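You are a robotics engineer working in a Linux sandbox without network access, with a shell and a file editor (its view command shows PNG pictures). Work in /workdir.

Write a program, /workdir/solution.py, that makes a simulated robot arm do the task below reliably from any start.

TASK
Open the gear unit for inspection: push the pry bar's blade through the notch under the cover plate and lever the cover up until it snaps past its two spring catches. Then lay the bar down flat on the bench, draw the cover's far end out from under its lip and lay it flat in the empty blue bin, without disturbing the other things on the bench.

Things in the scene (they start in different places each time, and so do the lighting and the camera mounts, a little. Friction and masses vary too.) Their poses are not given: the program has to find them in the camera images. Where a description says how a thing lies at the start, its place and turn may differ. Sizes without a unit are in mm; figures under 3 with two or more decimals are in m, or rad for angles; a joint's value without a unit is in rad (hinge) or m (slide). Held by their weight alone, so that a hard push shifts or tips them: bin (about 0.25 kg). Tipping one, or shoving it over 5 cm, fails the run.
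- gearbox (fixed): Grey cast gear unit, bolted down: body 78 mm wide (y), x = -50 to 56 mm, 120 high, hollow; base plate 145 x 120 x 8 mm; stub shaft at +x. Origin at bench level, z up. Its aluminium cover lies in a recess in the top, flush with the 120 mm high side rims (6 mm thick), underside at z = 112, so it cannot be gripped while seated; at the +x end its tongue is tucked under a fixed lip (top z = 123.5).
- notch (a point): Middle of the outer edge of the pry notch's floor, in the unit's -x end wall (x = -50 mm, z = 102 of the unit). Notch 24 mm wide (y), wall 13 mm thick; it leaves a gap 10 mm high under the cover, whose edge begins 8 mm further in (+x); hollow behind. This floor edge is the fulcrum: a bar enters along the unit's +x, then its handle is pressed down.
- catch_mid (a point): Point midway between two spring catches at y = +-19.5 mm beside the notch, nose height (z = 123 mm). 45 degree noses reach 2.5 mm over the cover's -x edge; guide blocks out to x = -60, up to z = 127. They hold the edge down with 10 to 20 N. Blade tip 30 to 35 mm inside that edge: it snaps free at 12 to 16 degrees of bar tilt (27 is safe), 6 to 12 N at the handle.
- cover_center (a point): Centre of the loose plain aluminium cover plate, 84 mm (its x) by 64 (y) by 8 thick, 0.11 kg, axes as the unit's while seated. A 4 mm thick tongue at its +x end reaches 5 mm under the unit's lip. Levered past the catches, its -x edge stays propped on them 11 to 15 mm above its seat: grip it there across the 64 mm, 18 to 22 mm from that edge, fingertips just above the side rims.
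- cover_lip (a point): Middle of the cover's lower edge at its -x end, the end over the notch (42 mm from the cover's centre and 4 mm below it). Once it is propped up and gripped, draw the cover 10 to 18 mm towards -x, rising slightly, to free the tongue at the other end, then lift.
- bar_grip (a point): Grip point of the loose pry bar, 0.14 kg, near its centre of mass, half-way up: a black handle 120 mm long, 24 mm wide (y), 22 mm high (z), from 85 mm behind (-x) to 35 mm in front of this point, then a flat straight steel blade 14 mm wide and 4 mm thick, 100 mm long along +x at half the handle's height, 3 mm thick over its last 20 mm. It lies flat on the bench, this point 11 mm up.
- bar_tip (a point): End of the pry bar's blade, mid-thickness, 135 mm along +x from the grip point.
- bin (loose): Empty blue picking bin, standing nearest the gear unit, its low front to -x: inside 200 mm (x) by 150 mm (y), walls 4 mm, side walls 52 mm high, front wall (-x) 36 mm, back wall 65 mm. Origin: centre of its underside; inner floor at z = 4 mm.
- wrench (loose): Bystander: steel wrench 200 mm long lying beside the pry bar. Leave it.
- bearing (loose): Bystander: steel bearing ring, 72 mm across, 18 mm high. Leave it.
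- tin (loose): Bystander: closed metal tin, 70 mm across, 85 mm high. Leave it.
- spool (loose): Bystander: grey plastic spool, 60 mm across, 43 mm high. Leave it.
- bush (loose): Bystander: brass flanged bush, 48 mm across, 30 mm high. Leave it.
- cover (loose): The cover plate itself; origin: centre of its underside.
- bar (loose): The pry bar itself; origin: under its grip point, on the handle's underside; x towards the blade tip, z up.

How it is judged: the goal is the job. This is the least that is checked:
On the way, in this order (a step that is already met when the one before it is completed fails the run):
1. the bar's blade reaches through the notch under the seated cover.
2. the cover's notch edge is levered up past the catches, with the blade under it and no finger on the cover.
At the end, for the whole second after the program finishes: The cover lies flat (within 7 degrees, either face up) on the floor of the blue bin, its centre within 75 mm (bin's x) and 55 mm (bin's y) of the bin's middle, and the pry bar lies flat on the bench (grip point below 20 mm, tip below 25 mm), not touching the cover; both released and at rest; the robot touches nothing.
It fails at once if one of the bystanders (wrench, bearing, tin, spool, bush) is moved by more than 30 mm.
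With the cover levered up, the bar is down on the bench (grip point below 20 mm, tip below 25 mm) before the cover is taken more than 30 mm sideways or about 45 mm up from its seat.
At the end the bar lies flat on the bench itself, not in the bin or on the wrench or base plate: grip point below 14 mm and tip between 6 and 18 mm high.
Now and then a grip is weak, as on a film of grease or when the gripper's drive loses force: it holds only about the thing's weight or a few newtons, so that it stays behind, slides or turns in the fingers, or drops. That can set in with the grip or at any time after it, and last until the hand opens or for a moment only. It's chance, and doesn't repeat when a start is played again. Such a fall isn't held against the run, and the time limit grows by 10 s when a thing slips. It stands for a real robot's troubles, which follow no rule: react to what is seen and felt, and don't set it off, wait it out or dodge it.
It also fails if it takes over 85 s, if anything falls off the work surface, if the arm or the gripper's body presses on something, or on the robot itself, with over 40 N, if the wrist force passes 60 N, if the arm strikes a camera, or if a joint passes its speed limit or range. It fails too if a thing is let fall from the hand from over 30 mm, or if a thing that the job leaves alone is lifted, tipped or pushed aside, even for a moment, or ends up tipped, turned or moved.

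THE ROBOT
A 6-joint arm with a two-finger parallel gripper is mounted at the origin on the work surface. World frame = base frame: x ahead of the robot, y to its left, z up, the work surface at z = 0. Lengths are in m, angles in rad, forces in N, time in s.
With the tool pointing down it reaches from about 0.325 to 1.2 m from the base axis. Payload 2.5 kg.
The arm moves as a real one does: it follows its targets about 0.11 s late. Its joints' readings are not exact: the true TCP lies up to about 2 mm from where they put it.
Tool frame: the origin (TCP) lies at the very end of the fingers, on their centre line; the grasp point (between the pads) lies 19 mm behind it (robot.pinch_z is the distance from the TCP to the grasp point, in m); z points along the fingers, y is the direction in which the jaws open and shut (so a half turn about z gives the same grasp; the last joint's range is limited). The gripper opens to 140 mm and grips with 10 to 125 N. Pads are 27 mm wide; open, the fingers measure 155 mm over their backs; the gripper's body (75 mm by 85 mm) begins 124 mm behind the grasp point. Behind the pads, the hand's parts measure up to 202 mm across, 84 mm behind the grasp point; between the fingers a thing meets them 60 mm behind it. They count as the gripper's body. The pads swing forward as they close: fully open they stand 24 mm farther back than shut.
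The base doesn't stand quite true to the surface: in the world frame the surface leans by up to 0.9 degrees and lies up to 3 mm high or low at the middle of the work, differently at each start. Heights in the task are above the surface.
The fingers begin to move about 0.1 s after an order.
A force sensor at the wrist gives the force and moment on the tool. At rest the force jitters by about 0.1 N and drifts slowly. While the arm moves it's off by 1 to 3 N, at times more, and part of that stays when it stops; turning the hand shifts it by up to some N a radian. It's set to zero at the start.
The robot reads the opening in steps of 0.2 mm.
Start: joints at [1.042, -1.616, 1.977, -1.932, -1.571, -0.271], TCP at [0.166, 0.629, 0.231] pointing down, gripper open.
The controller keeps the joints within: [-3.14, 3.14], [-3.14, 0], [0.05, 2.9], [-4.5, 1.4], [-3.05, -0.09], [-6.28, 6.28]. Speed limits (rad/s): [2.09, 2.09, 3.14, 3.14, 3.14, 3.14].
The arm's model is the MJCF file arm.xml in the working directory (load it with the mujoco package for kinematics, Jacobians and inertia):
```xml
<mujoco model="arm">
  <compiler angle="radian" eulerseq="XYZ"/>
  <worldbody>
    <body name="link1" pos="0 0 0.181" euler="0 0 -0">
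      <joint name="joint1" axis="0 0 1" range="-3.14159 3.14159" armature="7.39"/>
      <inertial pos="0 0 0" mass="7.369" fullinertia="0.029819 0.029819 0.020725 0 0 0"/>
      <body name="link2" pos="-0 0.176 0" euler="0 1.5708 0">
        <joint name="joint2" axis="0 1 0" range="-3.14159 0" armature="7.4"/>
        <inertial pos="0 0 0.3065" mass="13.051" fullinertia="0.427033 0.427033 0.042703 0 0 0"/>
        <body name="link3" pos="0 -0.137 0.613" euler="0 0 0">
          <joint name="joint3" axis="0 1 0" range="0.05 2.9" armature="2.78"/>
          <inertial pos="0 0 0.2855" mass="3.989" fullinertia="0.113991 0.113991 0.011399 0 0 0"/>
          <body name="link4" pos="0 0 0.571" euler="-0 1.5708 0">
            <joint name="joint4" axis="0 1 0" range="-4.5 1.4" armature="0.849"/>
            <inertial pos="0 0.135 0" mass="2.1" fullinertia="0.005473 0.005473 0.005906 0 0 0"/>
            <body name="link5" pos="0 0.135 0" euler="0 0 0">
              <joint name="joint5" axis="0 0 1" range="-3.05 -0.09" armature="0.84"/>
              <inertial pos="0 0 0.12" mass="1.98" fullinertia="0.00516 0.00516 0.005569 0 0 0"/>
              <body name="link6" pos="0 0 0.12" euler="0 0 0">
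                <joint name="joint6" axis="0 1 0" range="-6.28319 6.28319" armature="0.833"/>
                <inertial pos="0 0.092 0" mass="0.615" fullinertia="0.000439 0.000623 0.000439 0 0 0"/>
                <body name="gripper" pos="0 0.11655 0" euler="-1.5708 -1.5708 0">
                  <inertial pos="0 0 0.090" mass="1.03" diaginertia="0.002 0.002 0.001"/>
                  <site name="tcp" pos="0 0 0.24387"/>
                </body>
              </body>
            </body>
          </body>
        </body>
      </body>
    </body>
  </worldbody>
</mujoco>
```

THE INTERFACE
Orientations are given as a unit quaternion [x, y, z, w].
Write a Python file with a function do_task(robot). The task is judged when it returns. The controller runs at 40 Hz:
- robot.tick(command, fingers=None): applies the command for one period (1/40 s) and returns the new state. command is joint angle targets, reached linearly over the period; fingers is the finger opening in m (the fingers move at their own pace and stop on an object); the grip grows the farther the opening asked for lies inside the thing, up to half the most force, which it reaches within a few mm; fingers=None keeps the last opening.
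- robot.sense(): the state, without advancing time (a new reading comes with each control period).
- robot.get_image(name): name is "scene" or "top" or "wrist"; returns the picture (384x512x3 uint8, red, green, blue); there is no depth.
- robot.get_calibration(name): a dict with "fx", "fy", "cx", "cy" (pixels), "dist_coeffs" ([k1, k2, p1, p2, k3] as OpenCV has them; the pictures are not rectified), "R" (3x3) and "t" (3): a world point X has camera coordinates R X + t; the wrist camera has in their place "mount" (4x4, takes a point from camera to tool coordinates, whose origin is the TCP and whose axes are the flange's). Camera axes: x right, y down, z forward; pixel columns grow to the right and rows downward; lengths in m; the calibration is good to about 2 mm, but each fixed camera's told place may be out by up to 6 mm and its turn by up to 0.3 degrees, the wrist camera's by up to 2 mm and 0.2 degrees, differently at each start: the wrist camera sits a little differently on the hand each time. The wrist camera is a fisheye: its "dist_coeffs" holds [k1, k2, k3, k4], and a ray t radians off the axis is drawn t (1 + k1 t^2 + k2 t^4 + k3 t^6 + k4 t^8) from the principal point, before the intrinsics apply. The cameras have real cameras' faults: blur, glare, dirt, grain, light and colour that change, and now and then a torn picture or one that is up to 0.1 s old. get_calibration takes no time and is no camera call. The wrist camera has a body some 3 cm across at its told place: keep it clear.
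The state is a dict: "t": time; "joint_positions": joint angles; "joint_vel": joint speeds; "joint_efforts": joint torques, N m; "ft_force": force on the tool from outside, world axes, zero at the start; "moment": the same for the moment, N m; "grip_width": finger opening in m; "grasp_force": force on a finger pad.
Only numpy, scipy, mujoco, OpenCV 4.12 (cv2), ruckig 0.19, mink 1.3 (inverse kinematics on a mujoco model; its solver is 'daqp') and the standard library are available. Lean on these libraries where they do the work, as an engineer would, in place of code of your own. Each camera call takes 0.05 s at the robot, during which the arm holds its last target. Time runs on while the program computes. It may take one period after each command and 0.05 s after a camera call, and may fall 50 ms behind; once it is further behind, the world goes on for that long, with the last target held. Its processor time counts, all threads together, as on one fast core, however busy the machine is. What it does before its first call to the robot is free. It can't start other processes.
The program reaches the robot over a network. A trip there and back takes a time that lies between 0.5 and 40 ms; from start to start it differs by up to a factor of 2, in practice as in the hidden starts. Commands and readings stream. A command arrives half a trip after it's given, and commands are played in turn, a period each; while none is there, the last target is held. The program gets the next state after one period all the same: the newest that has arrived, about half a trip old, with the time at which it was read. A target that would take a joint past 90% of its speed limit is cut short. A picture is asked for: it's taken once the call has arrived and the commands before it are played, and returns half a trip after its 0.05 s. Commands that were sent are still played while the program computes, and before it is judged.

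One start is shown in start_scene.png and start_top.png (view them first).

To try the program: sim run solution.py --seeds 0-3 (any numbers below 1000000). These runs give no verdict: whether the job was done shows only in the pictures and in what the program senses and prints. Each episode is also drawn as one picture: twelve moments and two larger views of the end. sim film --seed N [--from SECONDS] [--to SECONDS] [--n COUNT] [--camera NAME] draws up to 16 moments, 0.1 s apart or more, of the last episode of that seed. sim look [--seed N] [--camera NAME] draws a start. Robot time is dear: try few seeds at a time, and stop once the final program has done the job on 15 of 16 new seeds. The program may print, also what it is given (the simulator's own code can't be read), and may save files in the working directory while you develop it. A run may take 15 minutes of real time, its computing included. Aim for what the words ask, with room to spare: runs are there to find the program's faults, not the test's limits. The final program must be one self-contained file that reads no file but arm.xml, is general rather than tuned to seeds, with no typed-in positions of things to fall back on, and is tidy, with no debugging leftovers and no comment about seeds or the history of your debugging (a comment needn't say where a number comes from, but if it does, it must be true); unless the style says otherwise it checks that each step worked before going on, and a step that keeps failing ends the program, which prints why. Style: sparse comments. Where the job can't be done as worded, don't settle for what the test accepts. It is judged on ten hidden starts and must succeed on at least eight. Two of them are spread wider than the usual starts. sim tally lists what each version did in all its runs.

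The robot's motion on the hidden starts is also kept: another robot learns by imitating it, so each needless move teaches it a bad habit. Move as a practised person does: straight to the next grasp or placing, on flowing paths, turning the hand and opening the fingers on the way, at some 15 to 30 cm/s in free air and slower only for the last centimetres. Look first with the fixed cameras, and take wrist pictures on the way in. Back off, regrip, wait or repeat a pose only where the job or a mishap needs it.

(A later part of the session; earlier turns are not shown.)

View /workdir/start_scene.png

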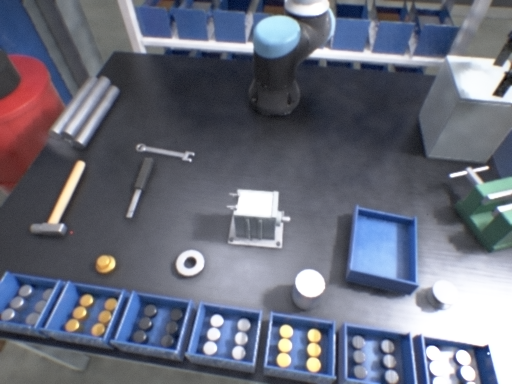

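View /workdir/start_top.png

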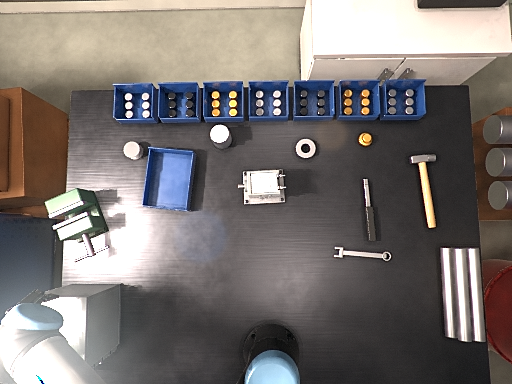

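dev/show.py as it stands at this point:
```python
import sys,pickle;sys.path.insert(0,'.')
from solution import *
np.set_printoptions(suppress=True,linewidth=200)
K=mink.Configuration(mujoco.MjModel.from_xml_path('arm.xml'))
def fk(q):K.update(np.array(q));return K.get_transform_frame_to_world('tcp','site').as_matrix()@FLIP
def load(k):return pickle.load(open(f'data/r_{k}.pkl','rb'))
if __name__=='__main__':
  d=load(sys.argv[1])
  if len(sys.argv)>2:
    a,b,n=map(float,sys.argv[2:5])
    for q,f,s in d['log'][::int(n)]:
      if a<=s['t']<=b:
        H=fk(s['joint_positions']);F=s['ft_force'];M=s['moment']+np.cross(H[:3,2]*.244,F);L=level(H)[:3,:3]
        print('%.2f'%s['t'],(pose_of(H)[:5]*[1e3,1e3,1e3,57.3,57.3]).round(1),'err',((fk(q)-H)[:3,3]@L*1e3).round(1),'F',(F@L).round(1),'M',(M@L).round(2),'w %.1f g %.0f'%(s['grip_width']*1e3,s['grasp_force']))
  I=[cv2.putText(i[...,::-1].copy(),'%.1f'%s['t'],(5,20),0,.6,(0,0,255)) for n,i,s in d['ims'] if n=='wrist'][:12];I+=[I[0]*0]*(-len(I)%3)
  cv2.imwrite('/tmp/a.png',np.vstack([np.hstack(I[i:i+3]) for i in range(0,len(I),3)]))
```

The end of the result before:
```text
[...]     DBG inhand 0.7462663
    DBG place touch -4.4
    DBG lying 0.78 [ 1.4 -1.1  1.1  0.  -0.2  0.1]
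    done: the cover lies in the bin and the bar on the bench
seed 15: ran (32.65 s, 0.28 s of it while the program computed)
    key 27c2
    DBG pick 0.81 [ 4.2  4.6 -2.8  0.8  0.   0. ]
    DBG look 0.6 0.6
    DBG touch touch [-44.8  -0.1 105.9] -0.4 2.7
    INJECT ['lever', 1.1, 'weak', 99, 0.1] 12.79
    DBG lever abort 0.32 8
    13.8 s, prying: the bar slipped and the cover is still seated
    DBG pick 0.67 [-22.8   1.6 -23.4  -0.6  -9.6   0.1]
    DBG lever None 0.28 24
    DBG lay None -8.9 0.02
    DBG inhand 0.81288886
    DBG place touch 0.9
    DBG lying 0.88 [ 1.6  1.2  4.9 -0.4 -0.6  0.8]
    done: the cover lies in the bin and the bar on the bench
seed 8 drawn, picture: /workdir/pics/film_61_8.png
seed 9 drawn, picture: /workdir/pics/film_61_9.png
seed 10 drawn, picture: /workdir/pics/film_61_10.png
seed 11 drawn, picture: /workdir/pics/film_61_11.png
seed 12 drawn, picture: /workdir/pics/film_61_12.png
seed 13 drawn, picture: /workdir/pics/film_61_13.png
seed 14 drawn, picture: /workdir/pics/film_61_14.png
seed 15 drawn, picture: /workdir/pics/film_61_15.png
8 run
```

```bash
cd /workdir; python dev/show.py 00d8 29 31.4 3;python dev/show.py c5a9 14.5 23 6;  cp /tmp/a.png /tmp/b.png; python dev/show.py 27c2
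```

View /tmp/b.png

View /tmp/a.png

```text
29.01 [606.3 222.5   6.2  62.6  -0. ] err [-0.  0. -1.] F [0.  0.4 0.8] M [-0.09  0.01  0.01] w 84.1 g 0
29.08 [606.3 222.5   5.7  62.6  -0. ] err [-0.  0. -1.] F [0.3 0.7 0.5] M [-0.18  0.07 -0.  ] w 84.1 g 0
29.16 [606.3 222.5   5.2  62.6  -0. ] err [-0. -0. -1.] F [-0.2  0.6  0.6] M [-0.15 -0.07  0.01] w 84.1 g 0
29.23 [606.3 222.5   4.7  62.6  -0. ] err [ 0.  0. -1.] F [-0.1  1.   0.5] M [-0.27 -0.04  0.02] w 84.1 g 0
29.31 [606.3 222.5   4.1  62.6   0. ] err [-0. -0. -1.] F [0.2 0.6 0.6] M [-0.18  0.04  0.01] w 84.1 g 0
29.38 [606.3 222.5   3.6  62.6  -0. ] err [-0. -0. -1.] F [0.  0.9 0.6] M [-0.25 -0.    0.01] w 84.1 g 0
29.46 [606.3 222.5   3.1  62.6   0. ] err [-0. -0. -1.] F [-0.3  1.2  0.3] M [-0.35 -0.08  0.01] w 84.1 g 0
29.53 [606.3 222.5   2.6  62.6   0. ] err [ 0.  0. -1.] F [0.2 1.  0.5] M [-0.27  0.05  0.  ] w 84.1 g 0
29.61 [606.3 222.5   2.   62.6  -0. ] err [-0.  0. -1.] F [0.1 0.6 0.3] M [-0.16  0.02 -0.01] w 84.1 g 0
29.68 [606.3 222.5   1.5  62.6   0. ] err [ 0.  0. -1.] F [-0.2  0.7  0.1] M [-0.18 -0.04  0.01] w 84.1 g 0
29.76 [606.3 222.5   1.   62.6  -0. ] err [-0.  0. -1.] F [-0.1  0.7  0. ] M [-0.2  -0.04  0.02] w 84.1 g 0
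29.83 [606.3 222.5   0.5  62.6  -0. ] err [-0. -0. -1.] F [-0.1  0.5  0.5] M [-0.15 -0.03  0.01] w 84.1 g 0
29.91 [606.3 222.5  -0.1  62.6  -0. ] err [-0.  0. -1.] F [-0.6  0.6  0.3] M [-0.16 -0.14  0.  ] w 84.1 g 0
29.98 [606.3 222.5  -0.6  62.6  -0. ] err [-0. -0. -1.] F [-0.2  0.2  0.2] M [-0.06 -0.05 -0.  ] w 84.1 g 0
30.06 [606.3 222.5  -1.1  62.6  -0. ] err [-0.  0. -1.] F [0.1 0.4 0.1] M [-0.11  0.04  0.01] w 84.1 g 0
30.13 [606.3 222.5  -1.6  62.6   0. ] err [-0. -0. -1.] F [-0.   0.6  0.2] M [-0.15  0.    0.  ] w 84.1 g 0
30.21 [606.3 222.5  -2.2  62.6   0. ] err [-0. -0. -1.] F [0.1 0.9 0.3] M [-0.25  0.03  0.02] w 84.1 g 0
30.28 [606.3 222.5  -2.7  62.6  -0. ] err [-0.  0. -1.] F [-0.2  0.7 -0.4] M [-0.21 -0.04  0.  ] w 84.1 g 0
30.36 [606.3 222.5  -3.2  62.6  -0. ] err [-0.  0. -1.] F [-0.2  0.6 -0.1] M [-0.16 -0.06  0.02] w 84.1 g 0
30.43 [606.3 222.5  -3.7  62.6  -0. ] err [-0.  0. -1.] F [-0.4  0.8  0.2] M [-0.22 -0.1   0.01] w 84.1 g 0
30.51 [606.3 222.5  -4.3  62.6   0. ] err [-0. -0. -1.] F [0.  0.9 0.2] M [-0.24 -0.01  0.01] w 84.1 g 0
30.58 [606.3 222.5  -4.8  62.6   0. ] err [-0. -0. -1.] F [-0.4  0.7  0.2] M [-0.2  -0.13  0.02] w 84.1 g 0
30.66 [606.3 222.5  -5.3  62.6  -0. ] err [-0.  0. -1.] F [-0.1  0.8  0.1] M [-0.22 -0.03  0.  ] w 84.1 g 0
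30.73 [606.3 222.5  -5.8  62.6   0. ] err [-0. -0. -1.] F [0.1 0.8 0.5] M [-0.21  0.02  0.01] w 84.1 g 0
30.81 [606.4 222.5  -6.3  62.6  -0. ] err [-0.   0.1 -1.1] F [-1.9  3.5  7.5] M [-0.35  0.41 -0.1 ] w 84.1 g 4
30.88 [606.6 222.5  -6.5  62.6  -0. ] err [-0.   0.1  0.1] F [-6.7  9.3 21.4] M [-0.26  0.84 -0.3 ] w 84.1 g 11
30.96 [606.6 222.5  -6.4  62.6  -0. ] err [-0.   0.1  1.2] F [-5.   8.2 13.4] M [-0.12  0.49 -0.22] w 84.1 g 7
31.03 [606.4 222.5  -6.   62.6  -0. ] err [ 0.  -0.1  3.2] F [-0.1  0.5 -0.1] M [-0.18 -0.01  0.01] w 84.1 g 0
31.11 [606.4 222.5  -4.6  62.6   0. ] err [ 0.  -0.1  2.7] F [0.1 0.5 0.3] M [-0.15  0.02  0.02] w 84.1 g 0
31.18 [606.5 222.5  -2.9  62.6  -0. ] err [-0.  0.  1.] F [0.6 0.5 0.8] M [-0.16  0.13 -0.  ] w 84.1 g 0
31.26 [606.6 222.5  -2.2  62.6  -0. ] err [-0.1  0.1  0.2] F [0.3 0.3 0.5] M [-0.11  0.05  0.01] w 84.1 g 0
31.33 [606.5 222.5  -2.   62.6  -0. ] err [-0.  0.  0.] F [-0.1  0.5  0.6] M [-0.13 -0.02  0.  ] w 89.3 g 0
14.55 [632.2  51.1  68.2  74.1 -18.4] err [-3.6 -0.3  5.9] F [-0.5  0.9 -1.7] M [-0.26  0.64 -0.07] w 24.0 g 1
14.70 [631.3  47.3  74.4  74.2 -14.1] err [-2.6 -0.2  4.7] F [ 0.5  0.5 -1.6] M [-0.14  0.66 -0.02] w 24.0 g 0
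14.85 [630.9  45.1  79.1  74.3 -11.3] err [-0.7  0.   0.7] F [ 0.9 -0.1 -0.8] M [0.   0.53 0.02] w 24.0 g 0
15.17 [630.7  44.5  79.7  74.3 -10.7] err [-0.  -0.1  0. ] F [ 0.1 -0.1 -1.2] M [-0.    0.4  -0.01] w 24.0 g 0
15.40 [630.7  44.5  79.7  74.3 -10.7] err [-0.  -0.1  0.1] F [ 0.2  0.1 -0.5] M [-0.04  0.44  0.  ] w 26.2 g 0
15.70 [630.7  44.4  79.8  74.3 -10.7] err [-0.5  0.1 -1.2] F [ 0.1  0.  -0.4] M [-0.02  0.42 -0.  ] w 40.0 g 0
15.85 [630.3  43.6  77.4  74.2 -12.1] err [-4.5  1.2 -9.3] F [ 2. -1.  1.] M [0.19 0.75 0.06] w 40.0 g 0
16.00 [627.7  39.1  66.4  73.9 -17.5] err [ -5.6   1.2 -11.3] F [-0.3 -0.5  1.5] M [0.07 0.69 0.05] w 40.0 g 0
16.15 [624.6  34.   54.4  73.4 -23.4] err [-1.7  0.1 -3.8] F [-1.7 -1.3 -0.9] M [0.26 0.75 0.13] w 40.0 g 0
16.30 [624.   32.5  50.2  73.2 -25.3] err [ 1.  -0.  -1.7] F [-0.3 -0.1 -0.4] M [-0.04  0.98  0.02] w 40.0 g 0
16.45 [624.3  33.5  48.1  73.2 -25.5] err [ 0.9  0.  -1.9] F [ 0.3 -0.1  0.1] M [-0.03  1.1   0.03] w 40.0 g 0
16.60 [624.5  34.5  46.1  73.2 -25.5] err [ 0.4  0.  -0.7] F [0.1 0.  0. ] M [-0.07  1.04  0.  ] w 40.0 g 0
16.75 [624.6  34.8  45.4  73.2 -25.5] err [ 0. -0. -0.] F [-0.2 -0.   0.1] M [-0.06  0.99  0.01] w 40.0 g 0
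16.90 [624.6  34.8  45.4  73.2 -25.5] err [0. 0. 0.] F [-1.5 -1.8  1.1] M [-0.07  0.9  -0.11] w 22.1 g 64
17.13 [624.6  34.7  45.5  73.2 -25.4] err [-1.1 -0.3  2.7] F [-1.8 -0.2  0.4] M [-0.09  0.85 -0.08] w 22.1 g 64
17.28 [624.4  32.8  49.2  73.4 -23.4] err [-2.7 -1.   7.6] F [-1.8  1.4  0.6] M [-0.36  0.82 -0.15] w 22.1 g 64
17.43 [624.4  29.5  57.5  73.8 -19.4] err [-2.6 -1.   8.2] F [-0.2 -0.6 -0.1] M [0.08 0.8  0.07] w 22.1 g 64
17.58 [624.6  26.4  66.4  74.2 -15.1] err [-2.3 -1.1  8.4] F [-0.2 -0.6 -2.3] M [0.13 0.53 0.05] w 22.1 g 64
17.73 [624.9  23.7  75.5  74.6 -10.9] err [-1.9 -1.1  8.5] F [-1.6  0.1 -1.1] M [-0.08  0.13 -0.02] w 22.1 g 64
17.88 [625.3  21.5  84.7  75.   -6.6] err [-1.4 -1.1  8.6] F [-0.7 -0.  -1.6] M [-0.02  0.1  -0.01] w 22.1 g 64
18.03 [626.1  19.8  94.   75.4  -2.4] err [ 0.3 -0.6  5.1] F [ 0.7 -0.3  0.4] M [ 0.1  -0.07  0.03] w 22.1 g 64
18.18 [627.2  20.9  98.8  75.7  -0.4] err [3.2 0.  0.3] F [-0.3  0.1 -0.1] M [-0.07 -0.19 -0.01] w 22.1 g 64
18.33 [628.   24.5  99.1  75.7  -0.1] err [ 5.6 -0.1  0. ] F [-0.5 -0.  -0.9] M [-0.01 -0.1  -0.02] w 22.1 g 64
18.48 [629.8  31.3  99.   75.7  -0.1] err [ 9.1 -0.2  0.1] F [-1.3  0.6 -1.9] M [-0.15 -0.26 -0.02] w 22.1 g 64
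18.63 [632.5  41.   98.9  75.7  -0.1] err [ 6.7 -0.2 -0.5] F [-0.1  0.6 -2.8] M [-0.18 -0.04 -0.02] w 22.1 g 64
18.78 [634.2  47.1  97.8  75.7  -0.8] err [ 1.   0.  -4.3] F [ 0.7  0.7 -1.6] M [-0.21  0.06 -0.03] w 22.1 g 64
18.93 [634.3  48.3  92.7  75.6  -3.3] err [ 0.4 -0.1 -4.7] F [-0.6  0.9 -1.2] M [-0.26  0.02 -0.04] w 22.1 g 64
19.08 [634.3  48.8  87.4  75.6  -6. ] err [ 0.6 -0.2 -3.4] F [ 0.3  0.3 -1.6] M [-0.09  0.37 -0.  ] w 22.1 g 64
19.23 [634.5  49.6  83.2  75.6  -8.6] err [ 1.  -0.1 -4.3] F [-0.3 -0.8 -1.1] M [0.16 0.3  0.02] w 22.1 g 64
19.38 [634.7  50.7  78.2  75.5 -11.8] err [ 1.3 -0.1 -4.4] F [-0.5 -0.6 -1.4] M [0.14 0.41 0.02] w 22.1 g 64
19.53 [634.9  52.1  73.   75.5 -15. ] err [ 1.6 -0.3 -4.2] F [ 0.1  0.8 -3.7] M [-0.26  1.12 -0.09] w 22.1 g 63
19.68 [635.   53.9  67.7  75.4 -18.3] err [ 1.9 -0.6 -3.7] F [ 1.9 -0.  -7.5] M [-0.08  2.11 -0.04] w 22.1 g 63
19.83 [635.9  55.6  63.3  75.4 -21.5] err [ 1.6 -0.1 -2.9] F [ 0.1  0.2 -2.1] M [-0.1   1.42 -0.05] w 22.1 g 64
19.98 [636.   57.1  60.1  75.4 -23.6] err [ 0.5 -0.3 -0.3] F [-1.6 -0.  -2.8] M [-0.02  0.92  0.02] w 22.1 g 64
20.13 [636.2  57.4  59.5  75.4 -24.1] err [ 0.2 -0.2  0.2] F [-0.1  0.  -2.7] M [-0.03  1.25  0.02] w 22.1 g 64
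20.28 [636.3  57.5  59.5  75.4 -24.1] err [ 0.1 -0.2  0.2] F [-0.  -0.  -2.3] M [-0.02  1.3   0.02] w 22.1 g 64
20.52 [636.2  57.5  59.6  75.4 -24. ] err [-1.2 -0.3  2.6] F [-0.4 -0.5 -2.5] M [0.07 1.22 0.07] w 22.1 g 64
20.67 [635.4  55.5  62.9  75.4 -21.7] err [-3.2 -0.6  8.4] F [-1.1 -1.1 -3.8] M [0.24 0.82 0.1 ] w 22.1 g 64
20.82 [634.8  51.8  71.9  75.5 -16.2] err [-3.2 -0.4  8.4] F [-1.  -0.4 -2.1] M [0.06 0.44 0.02] w 22.1 g 64
20.97 [634.1  47.7  80.1  75.5 -11.5] err [-10.3   0.2   0.5] F [ 1.6 -0.4 -0.2] M [0.07 0.63 0.01] w 22.1 g 64
21.12 [630.7  35.1  80.   75.6 -10.2] err [-19.8   0.4  -3.5] F [ 1.5  0.7 -0.4] M [-0.19  0.7  -0.03] w 22.1 g 64
21.27 [625.4  13.8  76.5  75.6 -10.2] err [-21.3   0.9  -4.2] F [1.1 0.8 6.6] M [-0.21 -1.11 -0.05] w 22.1 g 65
21.42 [619.3  -8.3  72.4  75.5 -10.1] err [-15.7   1.   -5.3] F [1.1 0.7 6. ] M [-0.18 -0.76 -0.04] w 22.1 g 64
21.57 [614.3 -23.7  65.4  75.5  -9.6] err [ -7.9   1.3 -12.9] F [-0.6 -0.5 -0.6] M [0.08 0.47 0.02] w 22.1 g 64
21.72 [610.7 -32.1  49.8  75.5  -7.8] err [ -7.4   1.8 -17.9] F [ 0.5 -1.4 -2.5] M [0.31 0.46 0.05] w 22.1 g 64
21.87 [606.7 -39.3  30.2  75.5  -5.6] err [ -4.8   0.9 -11.7] F [-0.3  1.2 -1.7] M [-0.29  0.2  -0.03] w 22.1 g 64
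22.02 [604.3 -43.4  18.6  75.5  -4.2] err [-1.1 -0.2 -2.7] F [-0.5 -0.1 -3. ] M [ 0.07  0.07 -0.02] w 22.1 g 64
22.17 [604.1 -44.3  15.5  75.5  -4. ] err [-0.1 -0.2 -2. ] F [-0.6 -0.7 -1.4] M [ 0.18  0.03 -0.01] w 22.1 g 64
22.32 [604.1 -44.5  13.2  75.5  -3.9] err [-0.  -0.1 -2. ] F [-0.1  0.1 -1.1] M [ 0.01  0.16 -0.01] w 22.1 g 64
22.47 [604.1 -44.5  10.8  75.5  -3.9] err [-0.  -0.1 -2.1] F [-0.4 -0.2 -1.4] M [0.05 0.1  0.01] w 22.1 g 64
22.62 [604.1 -44.5   8.4  75.5  -3.9] err [-0.  -0.1 -2.1] F [-0.1  0.6 -1.4] M [-0.16  0.16 -0.02] w 22.1 g 64
22.77 [604.1 -44.5   6.   75.5  -3.9] err [-0.  -0.1 -2.1] F [-0.3 -0.3 -1.5] M [ 0.07  0.12 -0.01] w 22.1 g 64
22.92 [604.1 -44.5   3.6  75.5  -3.9] err [-0.  -0.1 -1.9] F [-0.4  0.3 -1.3] M [-0.07  0.11 -0.03] w 22.1 g 64
```

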